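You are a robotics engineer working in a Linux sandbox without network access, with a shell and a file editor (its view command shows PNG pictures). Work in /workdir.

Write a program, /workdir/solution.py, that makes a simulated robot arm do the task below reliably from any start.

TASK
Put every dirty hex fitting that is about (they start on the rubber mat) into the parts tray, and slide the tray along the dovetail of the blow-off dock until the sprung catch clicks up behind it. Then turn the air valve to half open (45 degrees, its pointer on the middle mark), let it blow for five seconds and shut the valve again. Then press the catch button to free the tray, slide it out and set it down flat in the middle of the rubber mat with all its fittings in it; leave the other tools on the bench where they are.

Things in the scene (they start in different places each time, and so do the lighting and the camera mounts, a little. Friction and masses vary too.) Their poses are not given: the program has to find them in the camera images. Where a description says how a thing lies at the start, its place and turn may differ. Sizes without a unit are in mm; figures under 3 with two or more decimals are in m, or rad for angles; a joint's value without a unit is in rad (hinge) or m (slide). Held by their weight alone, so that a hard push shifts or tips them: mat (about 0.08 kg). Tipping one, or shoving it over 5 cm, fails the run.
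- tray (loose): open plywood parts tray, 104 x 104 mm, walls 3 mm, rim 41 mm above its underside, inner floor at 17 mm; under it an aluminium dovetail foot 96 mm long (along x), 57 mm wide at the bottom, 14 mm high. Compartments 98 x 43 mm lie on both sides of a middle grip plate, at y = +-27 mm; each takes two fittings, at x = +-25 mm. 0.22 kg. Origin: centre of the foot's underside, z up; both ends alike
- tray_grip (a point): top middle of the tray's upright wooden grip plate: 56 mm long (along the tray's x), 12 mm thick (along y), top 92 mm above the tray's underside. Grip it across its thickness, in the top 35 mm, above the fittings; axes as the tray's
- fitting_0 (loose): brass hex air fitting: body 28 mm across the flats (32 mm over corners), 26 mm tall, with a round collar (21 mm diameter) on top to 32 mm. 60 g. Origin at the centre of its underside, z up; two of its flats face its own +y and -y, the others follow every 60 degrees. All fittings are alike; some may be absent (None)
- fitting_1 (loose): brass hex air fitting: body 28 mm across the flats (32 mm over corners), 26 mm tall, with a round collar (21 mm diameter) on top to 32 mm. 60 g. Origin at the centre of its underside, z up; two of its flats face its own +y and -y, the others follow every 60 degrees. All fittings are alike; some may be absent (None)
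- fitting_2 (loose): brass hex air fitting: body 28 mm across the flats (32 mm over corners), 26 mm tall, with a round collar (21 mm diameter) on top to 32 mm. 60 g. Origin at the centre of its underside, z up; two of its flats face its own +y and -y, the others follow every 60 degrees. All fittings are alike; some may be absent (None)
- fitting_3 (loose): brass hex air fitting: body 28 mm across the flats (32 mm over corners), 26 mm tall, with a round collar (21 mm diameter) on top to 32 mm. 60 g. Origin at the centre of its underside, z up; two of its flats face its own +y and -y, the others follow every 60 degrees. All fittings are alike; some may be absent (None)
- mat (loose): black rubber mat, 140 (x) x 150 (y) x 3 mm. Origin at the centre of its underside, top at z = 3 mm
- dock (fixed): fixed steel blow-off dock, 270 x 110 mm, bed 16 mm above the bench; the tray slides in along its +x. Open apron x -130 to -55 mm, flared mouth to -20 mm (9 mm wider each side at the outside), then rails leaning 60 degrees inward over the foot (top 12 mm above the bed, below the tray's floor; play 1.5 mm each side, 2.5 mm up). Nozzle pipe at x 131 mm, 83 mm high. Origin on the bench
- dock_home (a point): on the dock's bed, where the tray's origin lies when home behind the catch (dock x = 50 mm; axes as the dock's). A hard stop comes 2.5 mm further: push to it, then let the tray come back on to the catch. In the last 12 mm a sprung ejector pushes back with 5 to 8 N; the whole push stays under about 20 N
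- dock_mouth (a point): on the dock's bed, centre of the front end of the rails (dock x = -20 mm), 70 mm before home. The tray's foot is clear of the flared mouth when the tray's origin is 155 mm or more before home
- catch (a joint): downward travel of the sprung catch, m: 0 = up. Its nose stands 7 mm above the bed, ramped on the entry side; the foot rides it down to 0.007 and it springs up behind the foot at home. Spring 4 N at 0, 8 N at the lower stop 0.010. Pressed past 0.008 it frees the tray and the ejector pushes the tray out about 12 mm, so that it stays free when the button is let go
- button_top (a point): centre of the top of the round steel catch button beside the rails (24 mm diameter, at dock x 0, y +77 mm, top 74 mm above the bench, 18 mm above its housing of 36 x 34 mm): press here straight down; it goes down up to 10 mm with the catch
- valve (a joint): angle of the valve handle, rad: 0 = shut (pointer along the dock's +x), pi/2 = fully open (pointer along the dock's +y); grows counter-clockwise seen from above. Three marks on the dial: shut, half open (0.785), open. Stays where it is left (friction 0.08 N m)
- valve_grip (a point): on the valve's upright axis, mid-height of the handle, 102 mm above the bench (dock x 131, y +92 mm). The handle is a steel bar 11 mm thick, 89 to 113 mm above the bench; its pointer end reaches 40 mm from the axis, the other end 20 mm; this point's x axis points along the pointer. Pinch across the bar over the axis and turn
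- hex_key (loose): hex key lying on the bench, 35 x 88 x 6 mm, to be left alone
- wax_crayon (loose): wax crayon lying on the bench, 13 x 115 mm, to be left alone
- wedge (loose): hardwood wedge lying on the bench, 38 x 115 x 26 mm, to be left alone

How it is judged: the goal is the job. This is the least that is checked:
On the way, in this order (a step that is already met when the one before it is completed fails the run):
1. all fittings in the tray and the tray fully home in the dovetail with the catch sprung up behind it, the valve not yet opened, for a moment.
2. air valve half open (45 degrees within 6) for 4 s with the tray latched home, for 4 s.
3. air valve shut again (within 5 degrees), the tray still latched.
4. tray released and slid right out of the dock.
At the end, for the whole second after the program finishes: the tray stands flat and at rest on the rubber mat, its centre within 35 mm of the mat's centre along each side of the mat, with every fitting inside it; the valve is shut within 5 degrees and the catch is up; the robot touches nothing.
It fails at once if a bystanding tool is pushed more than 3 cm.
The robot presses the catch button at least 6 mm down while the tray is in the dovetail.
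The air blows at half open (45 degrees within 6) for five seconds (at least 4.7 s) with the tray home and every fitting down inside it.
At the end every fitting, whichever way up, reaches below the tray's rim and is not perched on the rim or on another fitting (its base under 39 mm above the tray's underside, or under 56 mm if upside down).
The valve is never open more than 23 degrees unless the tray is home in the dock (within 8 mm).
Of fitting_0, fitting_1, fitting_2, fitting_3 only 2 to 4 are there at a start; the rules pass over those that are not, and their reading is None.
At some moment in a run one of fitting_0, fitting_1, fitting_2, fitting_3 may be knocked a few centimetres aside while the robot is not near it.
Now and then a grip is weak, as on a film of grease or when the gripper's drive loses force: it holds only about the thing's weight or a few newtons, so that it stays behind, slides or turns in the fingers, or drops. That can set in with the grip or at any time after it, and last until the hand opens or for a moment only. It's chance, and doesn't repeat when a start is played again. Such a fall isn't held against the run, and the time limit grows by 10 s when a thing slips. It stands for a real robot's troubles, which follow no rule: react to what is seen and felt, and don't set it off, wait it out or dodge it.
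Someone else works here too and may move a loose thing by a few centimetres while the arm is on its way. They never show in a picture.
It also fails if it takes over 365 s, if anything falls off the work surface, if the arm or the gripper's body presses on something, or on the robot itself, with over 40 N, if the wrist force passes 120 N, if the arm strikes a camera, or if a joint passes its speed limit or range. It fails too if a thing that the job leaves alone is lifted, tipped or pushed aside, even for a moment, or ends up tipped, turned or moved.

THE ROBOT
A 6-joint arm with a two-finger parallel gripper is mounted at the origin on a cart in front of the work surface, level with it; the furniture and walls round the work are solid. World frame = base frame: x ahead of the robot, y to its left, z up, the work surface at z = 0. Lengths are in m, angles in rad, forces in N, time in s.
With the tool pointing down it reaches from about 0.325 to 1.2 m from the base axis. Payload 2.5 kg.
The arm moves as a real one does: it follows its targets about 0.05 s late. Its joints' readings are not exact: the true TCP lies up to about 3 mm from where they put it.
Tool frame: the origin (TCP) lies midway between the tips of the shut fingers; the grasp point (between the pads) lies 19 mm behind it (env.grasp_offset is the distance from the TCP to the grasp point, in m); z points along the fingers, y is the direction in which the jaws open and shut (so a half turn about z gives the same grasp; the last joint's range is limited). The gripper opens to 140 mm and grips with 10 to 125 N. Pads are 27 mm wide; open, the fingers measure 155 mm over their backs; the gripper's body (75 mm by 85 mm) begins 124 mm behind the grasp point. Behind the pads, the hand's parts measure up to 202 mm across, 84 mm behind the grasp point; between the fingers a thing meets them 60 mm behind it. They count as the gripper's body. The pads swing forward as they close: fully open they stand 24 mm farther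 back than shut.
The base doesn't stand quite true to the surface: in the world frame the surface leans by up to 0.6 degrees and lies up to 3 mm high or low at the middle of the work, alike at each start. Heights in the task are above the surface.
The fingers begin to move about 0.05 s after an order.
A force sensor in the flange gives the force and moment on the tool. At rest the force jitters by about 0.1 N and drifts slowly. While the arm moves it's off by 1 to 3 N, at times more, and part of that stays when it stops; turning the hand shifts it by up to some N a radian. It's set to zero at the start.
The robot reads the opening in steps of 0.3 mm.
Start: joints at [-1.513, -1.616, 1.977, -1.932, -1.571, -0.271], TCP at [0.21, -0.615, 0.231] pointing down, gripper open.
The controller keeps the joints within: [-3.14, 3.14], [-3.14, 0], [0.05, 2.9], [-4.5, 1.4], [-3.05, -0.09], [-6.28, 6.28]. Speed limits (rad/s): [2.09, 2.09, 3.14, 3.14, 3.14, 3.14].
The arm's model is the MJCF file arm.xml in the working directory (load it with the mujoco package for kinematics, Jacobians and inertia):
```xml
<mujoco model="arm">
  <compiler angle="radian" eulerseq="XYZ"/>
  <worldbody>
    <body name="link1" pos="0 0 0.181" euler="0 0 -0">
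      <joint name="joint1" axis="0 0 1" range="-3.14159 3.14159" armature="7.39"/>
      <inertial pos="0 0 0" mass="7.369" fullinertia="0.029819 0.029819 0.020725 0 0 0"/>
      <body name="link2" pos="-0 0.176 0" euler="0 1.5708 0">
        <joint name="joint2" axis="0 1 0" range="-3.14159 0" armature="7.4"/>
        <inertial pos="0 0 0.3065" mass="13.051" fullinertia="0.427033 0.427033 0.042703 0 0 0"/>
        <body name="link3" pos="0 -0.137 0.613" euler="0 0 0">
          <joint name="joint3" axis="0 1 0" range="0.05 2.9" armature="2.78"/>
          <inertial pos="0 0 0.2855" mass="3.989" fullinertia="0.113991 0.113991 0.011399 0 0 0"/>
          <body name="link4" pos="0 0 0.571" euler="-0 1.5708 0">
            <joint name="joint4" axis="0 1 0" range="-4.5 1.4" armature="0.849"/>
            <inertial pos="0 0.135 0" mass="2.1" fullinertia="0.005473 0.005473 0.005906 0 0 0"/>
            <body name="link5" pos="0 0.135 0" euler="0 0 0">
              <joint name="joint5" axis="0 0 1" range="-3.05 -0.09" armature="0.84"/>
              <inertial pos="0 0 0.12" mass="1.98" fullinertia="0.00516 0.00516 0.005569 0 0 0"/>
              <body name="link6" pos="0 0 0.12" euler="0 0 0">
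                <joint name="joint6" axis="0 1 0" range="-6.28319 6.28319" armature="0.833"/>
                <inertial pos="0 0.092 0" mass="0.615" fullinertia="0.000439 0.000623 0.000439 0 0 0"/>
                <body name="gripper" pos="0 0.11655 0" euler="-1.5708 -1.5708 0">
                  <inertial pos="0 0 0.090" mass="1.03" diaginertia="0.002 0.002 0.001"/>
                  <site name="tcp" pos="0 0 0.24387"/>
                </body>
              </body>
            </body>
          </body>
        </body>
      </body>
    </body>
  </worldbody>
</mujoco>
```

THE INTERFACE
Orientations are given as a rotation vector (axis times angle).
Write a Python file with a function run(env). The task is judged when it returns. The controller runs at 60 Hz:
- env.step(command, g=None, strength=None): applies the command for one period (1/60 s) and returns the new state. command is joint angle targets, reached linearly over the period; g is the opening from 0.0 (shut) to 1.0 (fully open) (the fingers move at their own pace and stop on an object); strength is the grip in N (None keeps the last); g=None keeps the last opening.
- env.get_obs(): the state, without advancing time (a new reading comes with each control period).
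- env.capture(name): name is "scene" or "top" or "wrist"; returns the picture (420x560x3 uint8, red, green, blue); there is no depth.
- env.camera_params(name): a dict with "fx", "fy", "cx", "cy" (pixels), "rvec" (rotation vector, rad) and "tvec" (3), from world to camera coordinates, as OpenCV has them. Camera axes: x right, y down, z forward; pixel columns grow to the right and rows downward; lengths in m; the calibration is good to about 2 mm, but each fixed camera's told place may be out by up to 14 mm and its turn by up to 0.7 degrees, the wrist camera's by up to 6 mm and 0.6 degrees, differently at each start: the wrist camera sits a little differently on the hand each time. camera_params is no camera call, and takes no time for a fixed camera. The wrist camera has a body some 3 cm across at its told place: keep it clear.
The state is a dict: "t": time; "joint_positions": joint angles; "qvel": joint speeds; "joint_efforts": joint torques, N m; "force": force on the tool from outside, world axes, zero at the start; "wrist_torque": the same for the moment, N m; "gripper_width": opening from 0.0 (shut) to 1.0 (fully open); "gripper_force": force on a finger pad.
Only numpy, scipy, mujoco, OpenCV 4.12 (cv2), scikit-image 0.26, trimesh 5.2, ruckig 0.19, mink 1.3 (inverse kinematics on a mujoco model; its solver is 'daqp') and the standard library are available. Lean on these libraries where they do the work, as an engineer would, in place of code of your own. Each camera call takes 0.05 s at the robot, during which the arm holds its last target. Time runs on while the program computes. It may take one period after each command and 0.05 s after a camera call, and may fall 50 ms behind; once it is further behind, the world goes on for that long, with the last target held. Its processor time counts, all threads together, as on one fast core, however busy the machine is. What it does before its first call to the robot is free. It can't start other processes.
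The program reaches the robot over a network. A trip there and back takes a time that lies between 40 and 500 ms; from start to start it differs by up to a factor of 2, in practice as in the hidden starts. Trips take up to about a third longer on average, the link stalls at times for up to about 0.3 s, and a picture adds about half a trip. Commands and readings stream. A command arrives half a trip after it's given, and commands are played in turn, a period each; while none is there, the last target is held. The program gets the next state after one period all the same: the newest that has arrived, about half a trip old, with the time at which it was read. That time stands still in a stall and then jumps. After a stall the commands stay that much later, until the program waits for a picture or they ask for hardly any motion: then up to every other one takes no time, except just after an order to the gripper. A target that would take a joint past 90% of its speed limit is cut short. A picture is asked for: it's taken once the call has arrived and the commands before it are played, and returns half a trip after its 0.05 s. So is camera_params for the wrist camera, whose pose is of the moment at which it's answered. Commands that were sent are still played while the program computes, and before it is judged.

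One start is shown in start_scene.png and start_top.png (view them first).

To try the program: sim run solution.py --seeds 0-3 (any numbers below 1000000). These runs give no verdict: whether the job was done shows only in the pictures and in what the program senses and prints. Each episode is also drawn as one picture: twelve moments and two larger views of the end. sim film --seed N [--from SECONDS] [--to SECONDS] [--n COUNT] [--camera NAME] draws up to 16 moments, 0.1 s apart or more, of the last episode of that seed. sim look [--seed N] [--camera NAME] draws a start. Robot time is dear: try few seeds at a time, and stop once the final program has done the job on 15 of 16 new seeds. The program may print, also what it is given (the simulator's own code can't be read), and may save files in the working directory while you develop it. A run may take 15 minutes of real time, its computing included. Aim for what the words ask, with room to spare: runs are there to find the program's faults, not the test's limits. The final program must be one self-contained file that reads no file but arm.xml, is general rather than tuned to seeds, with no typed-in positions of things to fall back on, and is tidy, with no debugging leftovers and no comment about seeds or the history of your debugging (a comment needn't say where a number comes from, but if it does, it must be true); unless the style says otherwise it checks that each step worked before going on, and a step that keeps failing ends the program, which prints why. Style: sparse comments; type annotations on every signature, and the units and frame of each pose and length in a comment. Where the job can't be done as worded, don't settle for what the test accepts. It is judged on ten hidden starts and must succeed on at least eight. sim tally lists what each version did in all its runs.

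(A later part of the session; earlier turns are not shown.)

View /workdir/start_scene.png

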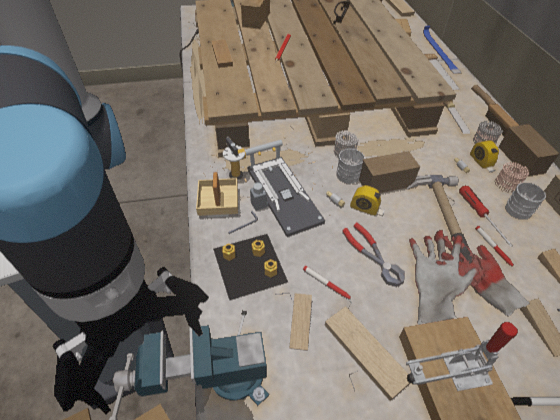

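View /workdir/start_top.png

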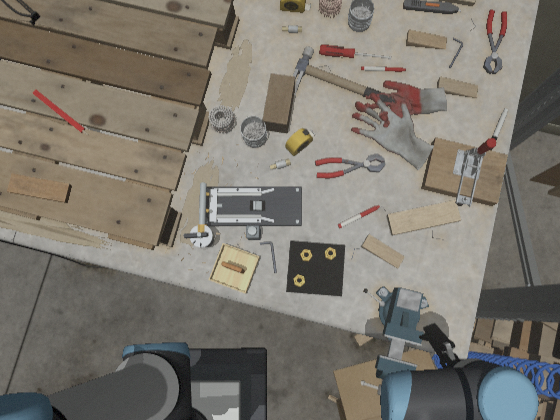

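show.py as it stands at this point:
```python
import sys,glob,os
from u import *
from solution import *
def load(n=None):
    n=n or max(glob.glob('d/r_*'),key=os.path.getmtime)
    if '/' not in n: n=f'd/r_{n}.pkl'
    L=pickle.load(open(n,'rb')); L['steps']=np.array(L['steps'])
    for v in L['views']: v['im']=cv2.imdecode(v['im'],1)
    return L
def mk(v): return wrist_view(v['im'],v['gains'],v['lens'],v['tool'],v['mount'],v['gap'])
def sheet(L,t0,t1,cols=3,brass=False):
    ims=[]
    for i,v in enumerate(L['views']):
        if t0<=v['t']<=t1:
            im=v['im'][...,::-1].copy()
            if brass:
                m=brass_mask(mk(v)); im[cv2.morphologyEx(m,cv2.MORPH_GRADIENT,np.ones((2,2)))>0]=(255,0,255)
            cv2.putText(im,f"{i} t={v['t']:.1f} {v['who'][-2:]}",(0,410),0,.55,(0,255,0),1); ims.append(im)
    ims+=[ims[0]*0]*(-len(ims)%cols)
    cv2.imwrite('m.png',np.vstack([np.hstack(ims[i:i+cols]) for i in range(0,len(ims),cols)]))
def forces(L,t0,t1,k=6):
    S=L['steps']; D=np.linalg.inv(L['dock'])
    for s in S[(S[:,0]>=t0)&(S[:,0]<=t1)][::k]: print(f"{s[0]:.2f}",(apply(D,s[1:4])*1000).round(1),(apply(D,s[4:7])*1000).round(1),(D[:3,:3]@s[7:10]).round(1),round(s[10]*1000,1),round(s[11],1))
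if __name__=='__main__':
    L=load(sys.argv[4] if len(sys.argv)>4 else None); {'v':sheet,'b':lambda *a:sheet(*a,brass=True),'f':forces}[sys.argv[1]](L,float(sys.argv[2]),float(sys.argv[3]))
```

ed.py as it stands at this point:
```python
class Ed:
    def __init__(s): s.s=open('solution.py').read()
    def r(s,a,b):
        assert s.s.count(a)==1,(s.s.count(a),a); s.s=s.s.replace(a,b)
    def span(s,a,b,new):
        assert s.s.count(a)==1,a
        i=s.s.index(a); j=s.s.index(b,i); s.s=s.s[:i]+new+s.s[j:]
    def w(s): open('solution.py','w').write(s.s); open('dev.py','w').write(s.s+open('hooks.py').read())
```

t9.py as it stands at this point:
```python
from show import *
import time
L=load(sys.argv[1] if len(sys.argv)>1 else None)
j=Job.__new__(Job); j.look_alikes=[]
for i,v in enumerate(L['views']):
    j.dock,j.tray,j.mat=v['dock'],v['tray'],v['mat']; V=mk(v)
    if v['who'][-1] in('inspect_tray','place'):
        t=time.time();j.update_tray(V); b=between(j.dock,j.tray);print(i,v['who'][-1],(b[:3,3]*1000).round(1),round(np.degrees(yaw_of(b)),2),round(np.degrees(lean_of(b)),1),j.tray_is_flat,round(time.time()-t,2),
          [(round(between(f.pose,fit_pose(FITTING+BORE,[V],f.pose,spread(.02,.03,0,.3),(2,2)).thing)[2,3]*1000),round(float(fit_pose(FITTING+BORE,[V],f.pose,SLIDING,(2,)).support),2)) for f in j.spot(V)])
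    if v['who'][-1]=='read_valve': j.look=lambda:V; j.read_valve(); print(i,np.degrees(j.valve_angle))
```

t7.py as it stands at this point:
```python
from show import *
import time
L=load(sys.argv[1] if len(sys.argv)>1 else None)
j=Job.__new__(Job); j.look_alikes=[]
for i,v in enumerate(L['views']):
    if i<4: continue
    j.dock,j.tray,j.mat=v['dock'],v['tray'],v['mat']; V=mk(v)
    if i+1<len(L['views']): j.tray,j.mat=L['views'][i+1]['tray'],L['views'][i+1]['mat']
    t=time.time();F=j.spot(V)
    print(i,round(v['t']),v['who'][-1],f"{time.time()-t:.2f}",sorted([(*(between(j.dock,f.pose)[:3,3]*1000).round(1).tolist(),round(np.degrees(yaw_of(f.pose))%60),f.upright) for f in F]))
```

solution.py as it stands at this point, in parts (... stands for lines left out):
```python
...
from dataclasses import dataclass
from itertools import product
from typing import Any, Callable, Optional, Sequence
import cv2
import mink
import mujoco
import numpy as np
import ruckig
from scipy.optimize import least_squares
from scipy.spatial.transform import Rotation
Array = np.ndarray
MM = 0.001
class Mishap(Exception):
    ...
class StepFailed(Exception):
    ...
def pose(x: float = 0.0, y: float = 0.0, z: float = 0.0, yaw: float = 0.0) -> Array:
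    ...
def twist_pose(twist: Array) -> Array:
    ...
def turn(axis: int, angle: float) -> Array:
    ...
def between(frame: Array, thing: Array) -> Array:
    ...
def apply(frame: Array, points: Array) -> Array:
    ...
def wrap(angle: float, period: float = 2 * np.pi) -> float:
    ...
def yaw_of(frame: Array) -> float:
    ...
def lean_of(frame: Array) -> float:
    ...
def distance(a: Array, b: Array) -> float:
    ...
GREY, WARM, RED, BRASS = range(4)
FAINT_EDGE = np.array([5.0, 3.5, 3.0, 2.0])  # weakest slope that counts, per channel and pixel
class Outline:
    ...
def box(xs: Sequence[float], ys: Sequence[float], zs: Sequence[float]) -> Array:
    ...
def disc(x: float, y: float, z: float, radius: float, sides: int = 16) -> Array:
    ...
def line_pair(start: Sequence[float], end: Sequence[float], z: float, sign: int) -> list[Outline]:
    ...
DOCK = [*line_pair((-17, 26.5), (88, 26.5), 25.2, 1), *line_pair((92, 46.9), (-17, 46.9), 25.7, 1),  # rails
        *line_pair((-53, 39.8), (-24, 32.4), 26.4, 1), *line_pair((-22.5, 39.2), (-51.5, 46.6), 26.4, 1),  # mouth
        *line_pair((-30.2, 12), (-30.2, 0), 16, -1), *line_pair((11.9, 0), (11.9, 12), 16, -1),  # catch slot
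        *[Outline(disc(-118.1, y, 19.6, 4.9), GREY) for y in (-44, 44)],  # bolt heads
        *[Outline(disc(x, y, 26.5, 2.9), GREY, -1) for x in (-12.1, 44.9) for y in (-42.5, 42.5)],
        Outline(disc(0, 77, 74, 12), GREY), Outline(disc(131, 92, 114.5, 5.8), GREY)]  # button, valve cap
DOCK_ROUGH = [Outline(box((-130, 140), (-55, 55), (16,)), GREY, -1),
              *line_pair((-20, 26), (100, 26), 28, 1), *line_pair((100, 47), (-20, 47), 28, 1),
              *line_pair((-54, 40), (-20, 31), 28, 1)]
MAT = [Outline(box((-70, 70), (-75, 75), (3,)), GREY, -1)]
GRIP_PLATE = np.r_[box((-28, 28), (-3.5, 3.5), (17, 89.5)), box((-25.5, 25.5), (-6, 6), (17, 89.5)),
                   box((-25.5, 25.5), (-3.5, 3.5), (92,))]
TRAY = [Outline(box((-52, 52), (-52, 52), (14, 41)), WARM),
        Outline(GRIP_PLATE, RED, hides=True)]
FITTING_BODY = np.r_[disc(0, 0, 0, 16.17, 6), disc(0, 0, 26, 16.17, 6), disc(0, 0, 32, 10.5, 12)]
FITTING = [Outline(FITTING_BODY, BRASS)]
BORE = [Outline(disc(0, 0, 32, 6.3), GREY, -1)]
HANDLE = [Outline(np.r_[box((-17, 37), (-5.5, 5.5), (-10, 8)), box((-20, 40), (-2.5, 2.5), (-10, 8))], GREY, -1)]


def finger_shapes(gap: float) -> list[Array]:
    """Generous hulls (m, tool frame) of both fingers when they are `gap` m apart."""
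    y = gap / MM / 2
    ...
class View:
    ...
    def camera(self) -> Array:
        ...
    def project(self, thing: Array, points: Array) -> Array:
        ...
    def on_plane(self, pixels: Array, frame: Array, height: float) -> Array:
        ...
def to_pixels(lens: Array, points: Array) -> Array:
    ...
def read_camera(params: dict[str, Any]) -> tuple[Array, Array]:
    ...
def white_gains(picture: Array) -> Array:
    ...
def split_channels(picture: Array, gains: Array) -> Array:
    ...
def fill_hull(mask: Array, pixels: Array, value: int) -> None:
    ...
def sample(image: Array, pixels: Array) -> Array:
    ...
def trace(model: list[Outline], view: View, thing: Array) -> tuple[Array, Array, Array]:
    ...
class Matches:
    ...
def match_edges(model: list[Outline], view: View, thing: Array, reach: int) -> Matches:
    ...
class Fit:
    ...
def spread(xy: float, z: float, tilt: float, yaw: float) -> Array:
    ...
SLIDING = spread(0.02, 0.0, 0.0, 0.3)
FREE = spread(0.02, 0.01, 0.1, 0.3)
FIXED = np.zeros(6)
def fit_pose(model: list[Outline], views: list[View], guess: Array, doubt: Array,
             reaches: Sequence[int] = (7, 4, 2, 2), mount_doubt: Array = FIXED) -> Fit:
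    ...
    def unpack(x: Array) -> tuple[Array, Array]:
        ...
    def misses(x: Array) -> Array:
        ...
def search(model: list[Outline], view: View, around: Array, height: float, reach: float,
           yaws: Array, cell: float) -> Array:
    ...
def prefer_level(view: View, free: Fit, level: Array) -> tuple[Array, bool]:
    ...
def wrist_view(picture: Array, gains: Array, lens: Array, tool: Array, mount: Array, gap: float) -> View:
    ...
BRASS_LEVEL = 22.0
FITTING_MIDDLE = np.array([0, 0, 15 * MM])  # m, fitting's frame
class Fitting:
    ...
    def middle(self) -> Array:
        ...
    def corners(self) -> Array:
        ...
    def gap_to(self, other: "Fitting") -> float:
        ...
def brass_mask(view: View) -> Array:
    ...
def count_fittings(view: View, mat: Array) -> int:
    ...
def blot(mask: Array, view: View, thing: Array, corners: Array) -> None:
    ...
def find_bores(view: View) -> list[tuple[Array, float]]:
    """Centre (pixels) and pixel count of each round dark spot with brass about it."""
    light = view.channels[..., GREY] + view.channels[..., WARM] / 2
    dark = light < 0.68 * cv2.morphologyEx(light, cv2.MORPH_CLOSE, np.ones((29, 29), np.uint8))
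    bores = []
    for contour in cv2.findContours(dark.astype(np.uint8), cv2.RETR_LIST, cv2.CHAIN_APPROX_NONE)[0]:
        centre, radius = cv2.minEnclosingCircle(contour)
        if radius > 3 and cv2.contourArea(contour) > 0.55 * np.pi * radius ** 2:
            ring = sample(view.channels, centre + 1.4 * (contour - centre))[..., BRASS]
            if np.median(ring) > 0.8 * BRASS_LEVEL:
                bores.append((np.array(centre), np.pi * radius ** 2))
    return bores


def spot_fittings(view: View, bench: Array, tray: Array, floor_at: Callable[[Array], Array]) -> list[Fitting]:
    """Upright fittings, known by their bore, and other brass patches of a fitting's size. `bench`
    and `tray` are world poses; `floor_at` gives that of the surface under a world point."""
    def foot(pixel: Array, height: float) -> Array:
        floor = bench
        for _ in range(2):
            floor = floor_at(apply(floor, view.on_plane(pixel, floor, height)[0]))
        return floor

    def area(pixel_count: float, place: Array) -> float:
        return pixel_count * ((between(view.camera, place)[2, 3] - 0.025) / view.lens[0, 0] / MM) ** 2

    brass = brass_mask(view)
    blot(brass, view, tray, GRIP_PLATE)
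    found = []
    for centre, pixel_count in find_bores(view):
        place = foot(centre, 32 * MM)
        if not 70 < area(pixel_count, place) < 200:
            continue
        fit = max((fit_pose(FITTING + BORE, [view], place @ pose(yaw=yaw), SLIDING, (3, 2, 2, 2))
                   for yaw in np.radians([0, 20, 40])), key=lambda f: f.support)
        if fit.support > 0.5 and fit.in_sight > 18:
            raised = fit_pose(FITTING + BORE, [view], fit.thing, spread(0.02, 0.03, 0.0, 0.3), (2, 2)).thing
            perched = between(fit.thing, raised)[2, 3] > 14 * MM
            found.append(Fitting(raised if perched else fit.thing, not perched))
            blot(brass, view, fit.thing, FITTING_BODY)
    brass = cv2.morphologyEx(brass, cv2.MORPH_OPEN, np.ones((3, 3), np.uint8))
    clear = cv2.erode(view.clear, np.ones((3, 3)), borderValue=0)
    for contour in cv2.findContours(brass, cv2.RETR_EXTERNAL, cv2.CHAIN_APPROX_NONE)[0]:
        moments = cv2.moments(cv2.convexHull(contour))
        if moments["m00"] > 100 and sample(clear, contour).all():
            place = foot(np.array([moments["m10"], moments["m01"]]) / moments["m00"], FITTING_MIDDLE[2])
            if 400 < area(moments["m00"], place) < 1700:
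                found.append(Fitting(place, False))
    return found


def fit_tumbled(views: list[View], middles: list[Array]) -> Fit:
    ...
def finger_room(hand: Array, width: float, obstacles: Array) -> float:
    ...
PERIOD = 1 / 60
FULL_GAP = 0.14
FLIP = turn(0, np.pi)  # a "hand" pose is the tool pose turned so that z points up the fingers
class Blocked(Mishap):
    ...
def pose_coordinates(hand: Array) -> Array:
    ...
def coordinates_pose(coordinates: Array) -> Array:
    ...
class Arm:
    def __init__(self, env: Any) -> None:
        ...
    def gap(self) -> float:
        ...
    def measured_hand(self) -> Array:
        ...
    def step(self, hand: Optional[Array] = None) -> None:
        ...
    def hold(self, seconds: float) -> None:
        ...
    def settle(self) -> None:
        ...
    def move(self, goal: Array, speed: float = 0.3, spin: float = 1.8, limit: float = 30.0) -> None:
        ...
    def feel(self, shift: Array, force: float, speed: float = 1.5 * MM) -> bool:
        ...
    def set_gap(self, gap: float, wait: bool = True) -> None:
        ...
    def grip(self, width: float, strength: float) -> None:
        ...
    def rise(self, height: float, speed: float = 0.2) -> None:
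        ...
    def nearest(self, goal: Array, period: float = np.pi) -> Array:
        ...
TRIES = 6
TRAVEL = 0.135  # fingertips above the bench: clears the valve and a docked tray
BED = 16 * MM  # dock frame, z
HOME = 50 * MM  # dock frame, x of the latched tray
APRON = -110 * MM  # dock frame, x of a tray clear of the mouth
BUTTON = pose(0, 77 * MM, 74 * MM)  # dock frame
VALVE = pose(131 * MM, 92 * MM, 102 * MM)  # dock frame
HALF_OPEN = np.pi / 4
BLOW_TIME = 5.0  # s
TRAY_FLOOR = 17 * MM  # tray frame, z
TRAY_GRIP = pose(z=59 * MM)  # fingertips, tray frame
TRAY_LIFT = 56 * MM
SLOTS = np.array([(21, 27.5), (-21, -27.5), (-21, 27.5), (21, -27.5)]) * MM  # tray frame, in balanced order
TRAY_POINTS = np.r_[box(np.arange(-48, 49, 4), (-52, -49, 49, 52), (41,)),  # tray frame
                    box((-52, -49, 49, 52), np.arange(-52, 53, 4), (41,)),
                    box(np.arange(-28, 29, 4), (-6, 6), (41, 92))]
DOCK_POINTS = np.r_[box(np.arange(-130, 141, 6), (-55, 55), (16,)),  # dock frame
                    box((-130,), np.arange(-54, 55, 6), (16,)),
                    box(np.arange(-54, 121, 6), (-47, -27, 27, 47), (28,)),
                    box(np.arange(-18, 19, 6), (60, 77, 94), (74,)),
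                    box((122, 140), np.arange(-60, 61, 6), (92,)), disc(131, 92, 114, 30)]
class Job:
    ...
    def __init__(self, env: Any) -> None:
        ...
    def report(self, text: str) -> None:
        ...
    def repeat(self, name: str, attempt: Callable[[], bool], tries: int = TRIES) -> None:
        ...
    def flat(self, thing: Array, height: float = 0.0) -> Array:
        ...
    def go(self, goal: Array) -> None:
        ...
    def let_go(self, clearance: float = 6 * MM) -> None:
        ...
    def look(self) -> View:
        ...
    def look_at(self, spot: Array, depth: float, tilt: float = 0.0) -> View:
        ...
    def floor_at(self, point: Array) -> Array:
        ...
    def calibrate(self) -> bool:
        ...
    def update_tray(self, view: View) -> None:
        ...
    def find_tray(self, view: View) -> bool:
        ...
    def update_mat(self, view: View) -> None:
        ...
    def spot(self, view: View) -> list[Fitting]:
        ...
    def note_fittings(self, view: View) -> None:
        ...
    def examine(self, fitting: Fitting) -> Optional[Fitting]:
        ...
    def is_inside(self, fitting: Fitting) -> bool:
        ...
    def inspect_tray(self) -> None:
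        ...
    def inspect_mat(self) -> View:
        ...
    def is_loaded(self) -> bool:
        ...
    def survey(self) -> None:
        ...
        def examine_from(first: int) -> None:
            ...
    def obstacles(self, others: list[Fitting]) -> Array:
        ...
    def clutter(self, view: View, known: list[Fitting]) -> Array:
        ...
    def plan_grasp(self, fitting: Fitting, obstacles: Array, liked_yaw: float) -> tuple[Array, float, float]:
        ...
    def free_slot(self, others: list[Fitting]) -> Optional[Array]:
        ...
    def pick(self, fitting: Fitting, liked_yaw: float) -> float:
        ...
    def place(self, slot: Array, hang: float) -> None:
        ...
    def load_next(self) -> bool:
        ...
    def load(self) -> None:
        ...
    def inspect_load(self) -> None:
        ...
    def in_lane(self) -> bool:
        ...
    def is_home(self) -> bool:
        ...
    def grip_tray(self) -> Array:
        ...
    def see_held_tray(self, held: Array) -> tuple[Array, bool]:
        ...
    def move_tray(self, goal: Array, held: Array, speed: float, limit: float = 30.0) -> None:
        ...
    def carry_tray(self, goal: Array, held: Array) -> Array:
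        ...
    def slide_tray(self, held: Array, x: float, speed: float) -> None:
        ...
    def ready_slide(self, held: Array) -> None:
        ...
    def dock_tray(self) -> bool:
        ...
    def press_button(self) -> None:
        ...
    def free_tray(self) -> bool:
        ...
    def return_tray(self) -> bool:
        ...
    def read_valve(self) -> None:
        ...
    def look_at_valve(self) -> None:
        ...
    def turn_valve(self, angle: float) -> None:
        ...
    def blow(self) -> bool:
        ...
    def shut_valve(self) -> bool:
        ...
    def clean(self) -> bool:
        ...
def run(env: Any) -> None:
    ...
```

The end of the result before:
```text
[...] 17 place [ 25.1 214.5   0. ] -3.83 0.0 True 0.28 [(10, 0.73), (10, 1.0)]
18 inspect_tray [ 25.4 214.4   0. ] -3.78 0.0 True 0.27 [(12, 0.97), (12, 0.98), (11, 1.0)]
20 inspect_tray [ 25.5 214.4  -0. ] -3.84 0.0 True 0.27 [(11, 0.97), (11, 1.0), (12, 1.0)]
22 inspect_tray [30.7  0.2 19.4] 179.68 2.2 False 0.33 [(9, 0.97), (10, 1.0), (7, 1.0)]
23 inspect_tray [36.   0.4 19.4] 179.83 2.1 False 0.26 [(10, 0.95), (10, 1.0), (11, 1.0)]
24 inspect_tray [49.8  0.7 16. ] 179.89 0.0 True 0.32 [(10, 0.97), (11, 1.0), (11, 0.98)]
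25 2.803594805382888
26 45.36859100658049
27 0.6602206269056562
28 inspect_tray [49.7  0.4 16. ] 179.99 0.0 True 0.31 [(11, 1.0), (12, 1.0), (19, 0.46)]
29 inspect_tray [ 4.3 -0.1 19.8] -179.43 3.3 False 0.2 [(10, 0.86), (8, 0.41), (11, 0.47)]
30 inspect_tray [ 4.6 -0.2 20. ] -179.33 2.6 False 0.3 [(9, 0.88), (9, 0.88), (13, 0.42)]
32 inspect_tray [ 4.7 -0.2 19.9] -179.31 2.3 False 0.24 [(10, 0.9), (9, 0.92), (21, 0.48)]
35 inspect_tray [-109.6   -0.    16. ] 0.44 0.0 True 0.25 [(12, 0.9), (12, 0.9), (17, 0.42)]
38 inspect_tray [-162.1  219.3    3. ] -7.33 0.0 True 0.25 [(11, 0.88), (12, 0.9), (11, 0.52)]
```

```bash
cd /workdir; cat > t10.py <<'E'
from show import *
L=load('224976581'); ims=[]
j=Job.__new__(Job); j.look_alikes=[]
for i in (12,28,29,38):
    v=L['views'][i];V=mk(v); j.dock,j.tray,j.mat=v['dock'],v['tray'],v['mat'];j.update_tray(V)
    c=V.project(j.tray,np.array([[0,0,.04]]))[0].astype(int)-80;s=3
    z=lambda a:cv2.resize(a[c[1]:c[1]+160,c[0]:c[0]+160],None,fx=s,fy=s,interpolation=cv2.INTER_CUBIC)
    im=z(cv2.applyColorMap(np.clip(V.channels[...,3]*6,0,255).astype(np.uint8),cv2.COLORMAP_TURBO))
    print(find_bores(V))
    for b,n in find_bores(V):
        p=j.tray@pose(*V.on_plane(b,j.tray,.049)[0][:2],.017)
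        F=[fit_pose(FITTING+BORE,[V],p@pose(yaw=y),SLIDING,(3,2,2,2)) for y in np.radians([0,20,40])];f=max(F,key=lambda f:f.support)
        m=match_edges(BORE,V,f.thing,2); r=np.hypot(*(V.on_plane(m.edges,f.thing,.032)[:,:2]).T)
        print([round(f.support,2) for f in F],np.median(r)*1000)
        for q in V.project(f.thing,trace(FITTING+BORE,V,f.thing)[0]): cv2.circle(im,tuple(np.rint((q-c+.5)*s-.5).astype(int)),1,(255,255,255),-1)
    ims.append(np.vstack([z(v['im'][...,::-1]),im]))
cv2.imwrite('m.png',np.hstack(ims))
E
python t10.py
```

View /workdir/m.png

```text
[(array([304.7414, 350.2242]), 175.43436959064834), (array([267.0052, 122.1392]), 275.03699649457945)]
[np.float64(1.0), np.float64(1.0), np.float64(0.56)] nan
[np.float64(0.5), np.float64(1.0), np.float64(1.0)] 6.495443959676569
[(array([265.2097, 168.3065]), 261.9005670956494), (array([267.5   , 107.6875]), 280.6998785406698)]
[np.float64(0.86), np.float64(1.0), np.float64(1.0)] 6.523119499764172
[np.float64(0.48), np.float64(1.0), np.float64(1.0)] 6.473478216809545
[(array([258.6724, 203.1552]), 691.355040053035), (array([269.2097, 165.3065]), 261.9005670956494)]
[np.float64(0.4), np.float64(0.16), np.float64(0.84)] 6.434638191307567
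[np.float64(0.55), np.float64(0.86), np.float64(0.86)] 6.479966904897435
[(array([265.7667, 141.2   ]), 267.3381987779894), (array([272.    , 100.2895]), 299.38213044571046)]
[np.float64(0.43), np.float64(0.88), np.float64(0.88)] 6.507822950796396
[np.float64(0.48), np.float64(0.9), np.float64(0.9)] 6.496941746275154
numpy/_core/fromnumeric.py:3860: RuntimeWarning: Mean of empty slice.
  return _methods._mean(a, axis=axis, dtype=dtype,
numpy/_core/_methods.py:144: RuntimeWarning: invalid value encountered in scalar divide
  ret = ret.dtype.type(ret / rcount)
```

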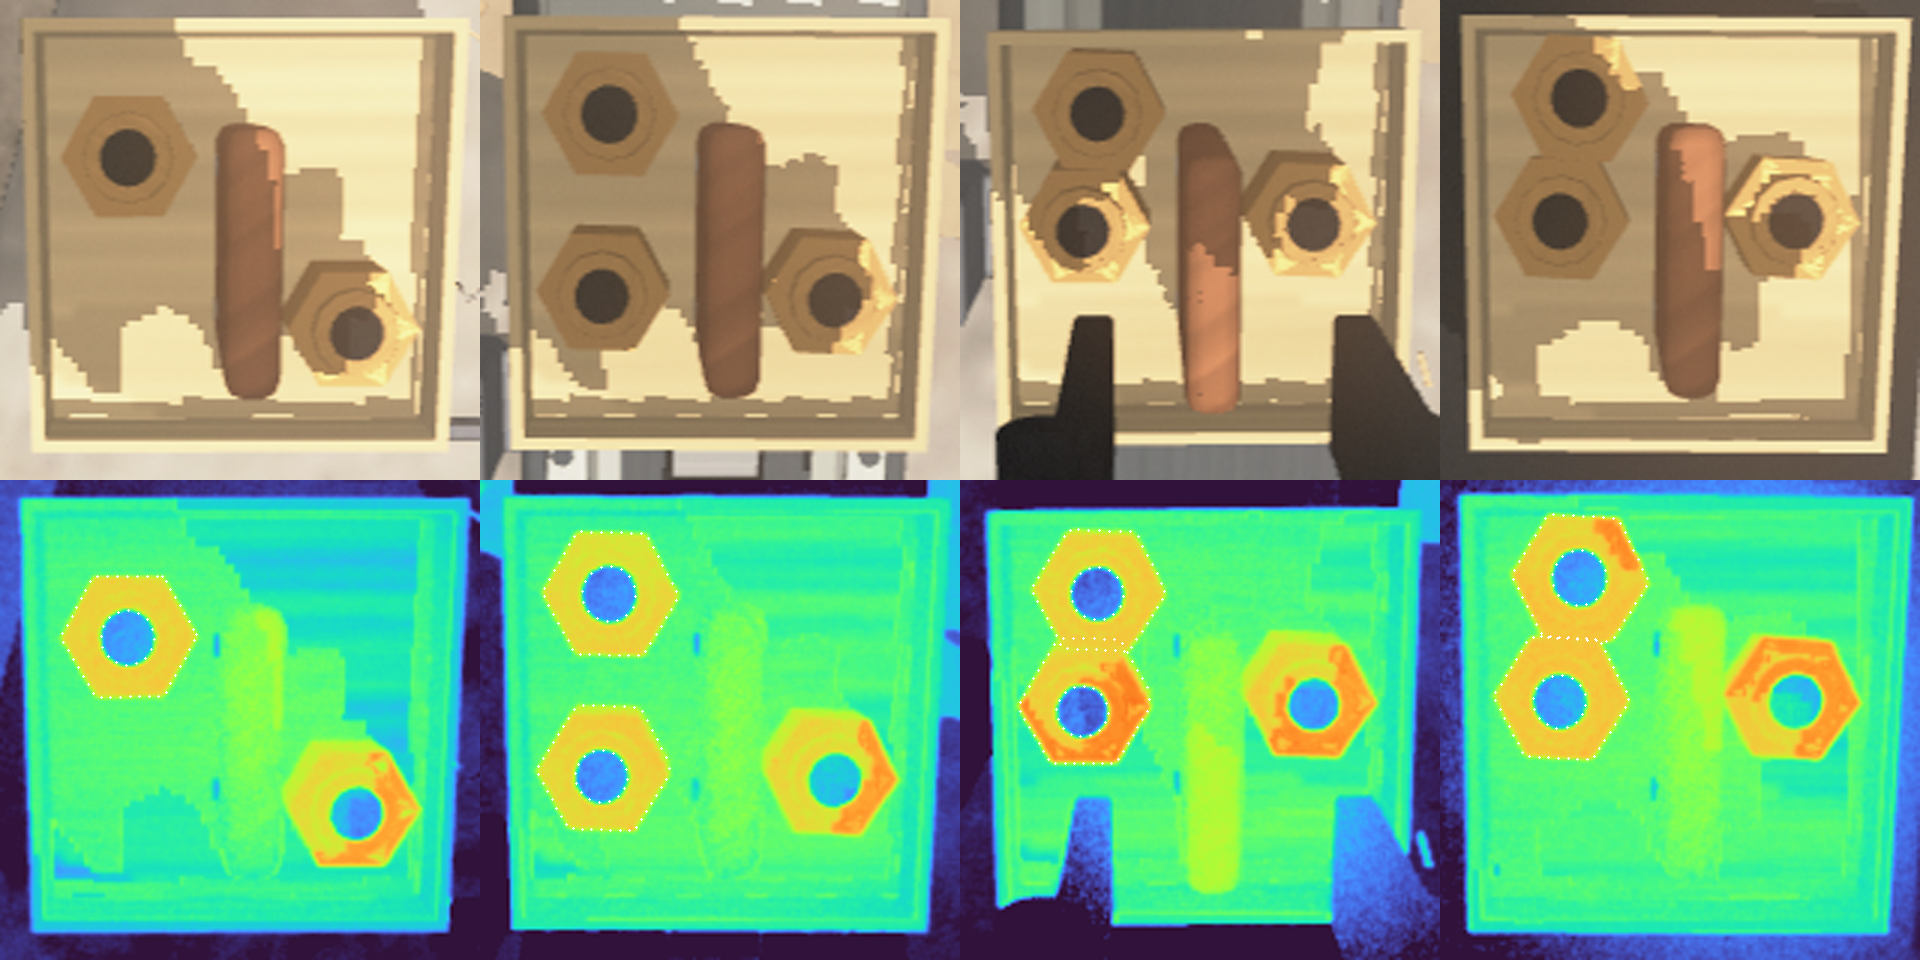

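```bash
cd /workdir; python - <<'E'
from ed import Ed
e=Ed()
e.r("disc(0, 0, 32, 6.3)","disc(0, 0, 32, 6.55)")
e.span('''    """Centre (pixels) and pixel count of each round dark''',"def spot_fittings",'''    """Centre (pixels) and pixel count of each round, colourless or dark spot with brass about it."""
    light = view.channels[..., GREY] + view.channels[..., WARM] / 2
    dark = light < 0.68 * cv2.morphologyEx(light, cv2.MORPH_CLOSE, np.ones((29, 29), np.uint8))
    bores = []
    for mask in (view.channels[..., BRASS] < 0.9 * BRASS_LEVEL, dark):
        for contour in cv2.findContours(mask.astype(np.uint8), cv2.RETR_LIST, cv2.CHAIN_APPROX_NONE)[0]:
            centre, radius = cv2.minEnclosingCircle(contour)
            if not 3 < radius < 15 or cv2.contourArea(contour) < 0.55 * np.pi * radius ** 2:
                continue
            ring = sample(view.channels, centre + 1.4 * (contour - centre))[..., BRASS]
            if np.median(ring) > 0.8 * BRASS_LEVEL and all(np.hypot(*(other - centre)) > 5 for other, _ in bores):
                bores.append((np.array(centre), np.pi * radius ** 2))
    return bores


''')
e.r("fit.support > 0.5 and fit.in_sight > 18","fit.support > 0.62 and fit.in_sight > 18")
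e.w()
E
python t9.py 224976581; python t7.py 224976581 | grep False| cut -c1-170; sim run dev.py --seeds 2-3
```

```text
4 inspect_tray [ 25.  213.8  -0. ] -3.85 0.0 True 0.26 [(2, 1.0), (2, 1.0)]
7 place [ 24.6 214.3   0. ] -3.99 0.0 True 0.27 [(3, 1.0)]
8 inspect_tray [ 25.4 214.4   0. ] -3.93 0.0 True 0.27 [(0, 0.95)]
11 place [ 25.5 214.2  -0. ] -4.18 0.0 True 0.26 [(2, 1.0), (4, 0.97)]
12 inspect_tray [ 25.1 213.7   0. ] -3.77 0.0 True 0.25 [(2, 0.95), (3, 1.0)]
17 place [ 25.1 214.5   0. ] -3.83 0.0 True 0.26 [(2, 0.71), (1, 1.0)]
18 inspect_tray [ 25.4 214.4   0. ] -3.78 0.0 True 0.21 [(2, 0.97), (1, 1.0), (2, 0.97)]
20 inspect_tray [ 25.5 214.4  -0. ] -3.84 0.0 True 0.21 [(2, 0.97), (2, 0.97), (3, 1.0)]
22 inspect_tray [30.7  0.2 19.4] 179.68 2.2 False 0.32 [(0, 0.97), (1, 0.98), (-3, 1.0)]
23 inspect_tray [36.   0.4 19.4] 179.83 2.1 False 0.21 [(1, 0.95), (2, 1.0), (1, 1.0)]
24 inspect_tray [49.8  0.7 16. ] 179.89 0.0 True 0.21 [(1, 0.97), (2, 1.0), (3, 1.0)]
25 2.803594805382888
26 45.36859100658049
27 0.6602206269056562
28 inspect_tray [49.7  0.4 16. ] 179.99 0.0 True 0.2 [(1, 0.95), (3, 1.0), (2, 1.0)]
29 inspect_tray [ 4.3 -0.1 19.8] -179.43 3.3 False 0.3 [(0, 0.84), (4, 0.95), (0, 0.86)]
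30 inspect_tray [ 4.6 -0.2 20. ] -179.33 2.6 False 0.3 [(0, 0.88), (1, 0.9), (0, 0.88)]
32 inspect_tray [ 4.7 -0.2 19.9] -179.31 2.3 False 0.29 [(2, 0.9), (-1, 0.9), (0, 0.92)]
35 inspect_tray [-109.6   -0.    16. ] 0.44 0.0 True 0.25 [(4, 0.9), (5, 0.97), (2, 0.9)]
38 inspect_tray [-162.1  219.3    3. ] -7.33 0.0 True 0.26 [(3, 0.93), (3, 0.88), (3, 0.9)]
20 74 inspect_tray 0.47 [(3.0, 188.9, 19.1, 2, False), (6.0, 243.4, 18.4, 3, False), (47.6, 240.3, 18.5, 3, False)]
21 82 see_held_tray 0.29 [(-118.8, 37.5, 16.0, 36, False)]
32 163 inspect_tray 0.39 [(10.7, 29.5, 35.8, 6, False), (12.5, -26.5, 33.8, 5, False), (39.1, 25.8, 34.9, 4, False)]
35 175 inspect_tray 0.50 [(-104.4, 29.0, 37.1, 5, False), (-102.7, -25.9, 37.8, 4, False), (-76.4, 25.0, 34.5, 4, False)]
seed 2: ran (153.77 s, 6.11 s of it while the program computed)
  peaks (forces smoothed over 0.04 s; joint_speed as a share of its limit): {'wrist_N': 21.91, 'joint_speed': 0.61}; upsets: ['tray was moved 19 mm at 8.7 s', 'fitting_2 knocked at 50.8 s']
  printed:
          [11.3] calibrate [ 639.9 -183.5    0.1] yaw 83.31 lean 0.40 lag 0.00
      11.3 s  finding the dock: done
          [15.3] inspect_tray [ 38.4 201.1   0. ] yaw 21.03 lean 0.00[]
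      17.6 s  0 of 2 fittings are in the tray
          [23.2] grip 26.6 24.6 lag 0.31
          [32.4] inspect_tray [ 38.4 200.9   0. ] yaw 21.07 lean 0.00[(True, [21.1, 27.8, 17.0])]
      34.8 s  1 of 2 fittings are in the tray
          [40.1] grip 26.6 24.8 lag 0.27
          [49.5] inspect_tray [ 38.4 201.2   0. ] yaw 21.10 lean 0.00[(True, [-20.8, -27.5, 17.0]), (True, [20.9, 27.3, 17.0])]
      51.8 s  2 of 2 fittings are in the tray
      51.8 s  loading the fittings: done
          [54.2] inspect_tray [ 38.4 201.5   0. ] yaw 21.05 lean 0.00[(True, [13.9, -21.7, 17.0]), (True, [20.8, 27.2, 17.0])]
          [57.0] grip 10.4 44.3 lag 0.35
      58.1 s  latching the tray: the load slipped out of the fingers
          [60.5] inspect_tray [ 38.4 201.6   0. ] yaw 21.47 lean 0.00[(True, [13.7, -21.6, 17.0]), (True, [20.9, 27.2, 17.0])]
          [63.5] grip 10.4 44.3 lag 0.37
          [68.5] see_held_tray [ -0.1  -0.  -59. ] yaw 0.27 lean 0.00False
          [72.4] feel True [-109.9   -0.    76.2] yaw -0.27 lean 0.01
          [84.8] feel True [54.7 -0.3 77.5] yaw -0.32 lean 0.18
          [88.1] inspect_tray [49.9  0.3 16. ] yaw -0.17 lean 0.00[(True, [12.6, -20.9, 17.0]), (True, [20.3, 25.5, 17.0])]
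      88.1 s  latching the tray: done
          [89.9] read_valve 1.16
          [92.3] grip 9.1 41.4 lag 0.28
          [94.8] read_valve 45.17
      94.8 s  blowing at 45.2 degrees
      98.9 s  blowing: done
          [103.0] read_valve 0.46
     103.0 s  the valve stands at 0.5 degrees
     103.0 s  shutting the valve: done
          [104.6] inspect_tray [49.7  0.2 16. ] yaw -0.12 lean 0.00[(True, [12.7, -20.9, 17.0]), (True, [20.3, 25.5, 17.0])]
     104.6 s  cleaning the fittings: done
          [112.5] feel True [-0.1 76.7 64.1] yaw 0.00 lean 0.04
          [117.4] inspect_tray [ 1.6 -0.5 20.3] yaw -0.83 lean 2.64[(True, [32.9, -20.3, 17.0]), (True, [32.3, 24.1, 17.0])]
     117.4 s  freeing the tray: done
          [121.4] inspect_tray [ 1.8 -0.5 20.2] yaw -0.85 lean 2.45[(True, [32.3, 24.1, 17.0]), (True, [33.0, -20.3, 17.0])]
          [124.2] grip 10.4 45.5 lag 0.30
     126.4 s  setting the tray on the mat: the load slipped out of the fingers
          [133.1] inspect_tray [ 1.9 -0.2 20.3] yaw 0.16 lean 2.24[(True, [32.4, -20.4, 17.0]), (True, [31.8, 23.9, 17.0])]
          [135.9] grip 10.4 45.9 lag 0.32
          [140.1] see_held_tray [  0.3   0.4 -59. ] yaw 0.27 lean 0.00False
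          [143.4] see_held_tray [ -0.1   0.3 -59. ] yaw 0.38 lean 0.00False
          [146.9] feel True [-176.3  170.6   64.4] yaw 10.64 lean 0.02
          [151.5] inspect_tray [-176.8  171.     3. ] yaw 10.94 lean 0.00[(True, [32.3, 20.7, 17.0]), (True, [33.2, -19.8, 17.0])]
     151.5 s  setting the tray on the mat: done
    final on mat [-0.3 -0.3  3. ] yaw 89.97 lean 0.00
    d/r_225774931.pkl
seed 3: ran (152.75 s, 6.65 s of it while the program computed)
  peaks (forces smoothed over 0.04 s; joint_speed as a share of its limit): {'wrist_N': 43.99, 'joint_speed': 0.61}; upsets: ['tray was moved 25 mm at 4.6 s', 'fitting_1 knocked at 34.7 s']
  printed:
          [11.7] calibrate [ 647.1 -157.1   -0. ] yaw 94.25 lean 0.35 lag 0.00
      11.7 s  finding the dock: done
          [16.1] inspect_tray [ 59.1 213.   -0. ] yaw -1.25 lean 0.00[]
      18.5 s  0 of 2 fittings are in the tray
          [23.9] grip 26.6 24.7 lag 0.37
          [33.4] inspect_tray [ 57.4 211.   -0. ] yaw -1.14 lean 0.00[(True, [21.8, 27.7, 17.0])]
      35.8 s  1 of 2 fittings are in the tray
          [41.2] grip 26.6 24.8 lag 0.31
          [51.2] inspect_tray [ 60.  211.6  -0. ] yaw -4.15 lean 0.00[(True, [-21.2, -27.2, 17.0]), (True, [34.3, 32.6, 17.0])]
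      53.7 s  2 of 2 fittings are in the tray
      53.7 s  loading the fittings: done
          [56.2] inspect_tray [ 60.  211.7  -0. ] yaw -4.19 lean 0.00[(True, [-21.1, -27.2, 17.0]), (True, [34.3, 32.6, 17.0])]
          [59.1] grip 10.4 44.7 lag 0.44
          [64.5] see_held_tray [ -0.1   0.4 -62.6] yaw 0.12 lean 0.61False
          [68.2] feel True [-109.5    0.1   79.9] yaw -0.13 lean 0.61
      68.5 s  latching the tray: the tray is not level for the rails
          [71.1] inspect_tray [-110.    -0.4   16. ] yaw 0.11 lean 0.00[(True, [-21.9, -27.5, 17.0]), (True, [33.8, 32.2, 17.0])]
          [74.0] grip 10.4 44.4 lag 0.34
          [75.9] see_held_tray [ -0.4   0.2 -59. ] yaw 0.01 lean 0.00False
          [80.6] feel True [-109.7   -0.2   75.1] yaw -0.02 lean 0.00
          [92.7] feel True [54.5 -0.3 76.3] yaw -0.06 lean 0.16
          [96.4] inspect_tray [49.7  0.1 16. ] yaw -0.10 lean 0.00[(True, [-20.7, -27.2, 17.0]), (True, [33.8, 30.8, 17.0])]
      96.4 s  latching the tray: done
          [98.2] read_valve 6.21
          [100.8] grip 9.1 41.1 lag 0.38
          [103.3] read_valve 45.78
     103.3 s  blowing at 45.8 degrees
     107.3 s  blowing: done
          [111.6] read_valve 0.29
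     111.6 s  the valve stands at 0.3 degrees
     111.6 s  shutting the valve: done
          [113.2] inspect_tray [49.8  0.2 16. ] yaw -0.13 lean 0.00[(True, [-20.9, -27.1, 17.0]), (True, [33.6, 30.9, 17.0])]
     113.2 s  cleaning the fittings: done
          [121.3] feel True [-0.2 76.8 64. ] yaw 0.00 lean 0.03
          [126.5] inspect_tray [-28.4  -0.5  16. ] yaw 0.79 lean 0.00[(True, [7.2, -28.1, 17.0]), (True, [33.0, 29.5, 17.0])]
     126.5 s  freeing the tray: done
          [131.2] inspect_tray [-27.4  -0.9  18.7] yaw 0.59 lean 1.62[(True, [7.6, -27.4, 17.0]), (True, [33.0, 29.6, 17.0])]
          [134.2] grip 10.4 45.5 lag 0.40
          [137.8] see_held_tray [  0.1   0.4 -59. ] yaw 0.17 lean 0.00False
          [142.0] see_held_tray [  0.2   0.6 -59. ] yaw 0.01 lean 0.00False
          [145.5] feel True [-206.6  257.    64.1] yaw -2.11 lean 0.03
          [150.3] inspect_tray [-206.1  257.6    3. ] yaw -1.99 lean 0.00[(True, [5.1, -25.9, 17.0]), (True, [29.1, 29.0, 17.0])]
     150.3 s  setting the tray on the mat: done
    final on mat [0.1 0.5 3. ] yaw 90.06 lean 0.00
    d/r_225662193.pkl
seed 2 drawn, picture: /workdir/pics/film_8_2.png
seed 3 drawn, picture: /workdir/pics/film_8_3.png
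2 run
```

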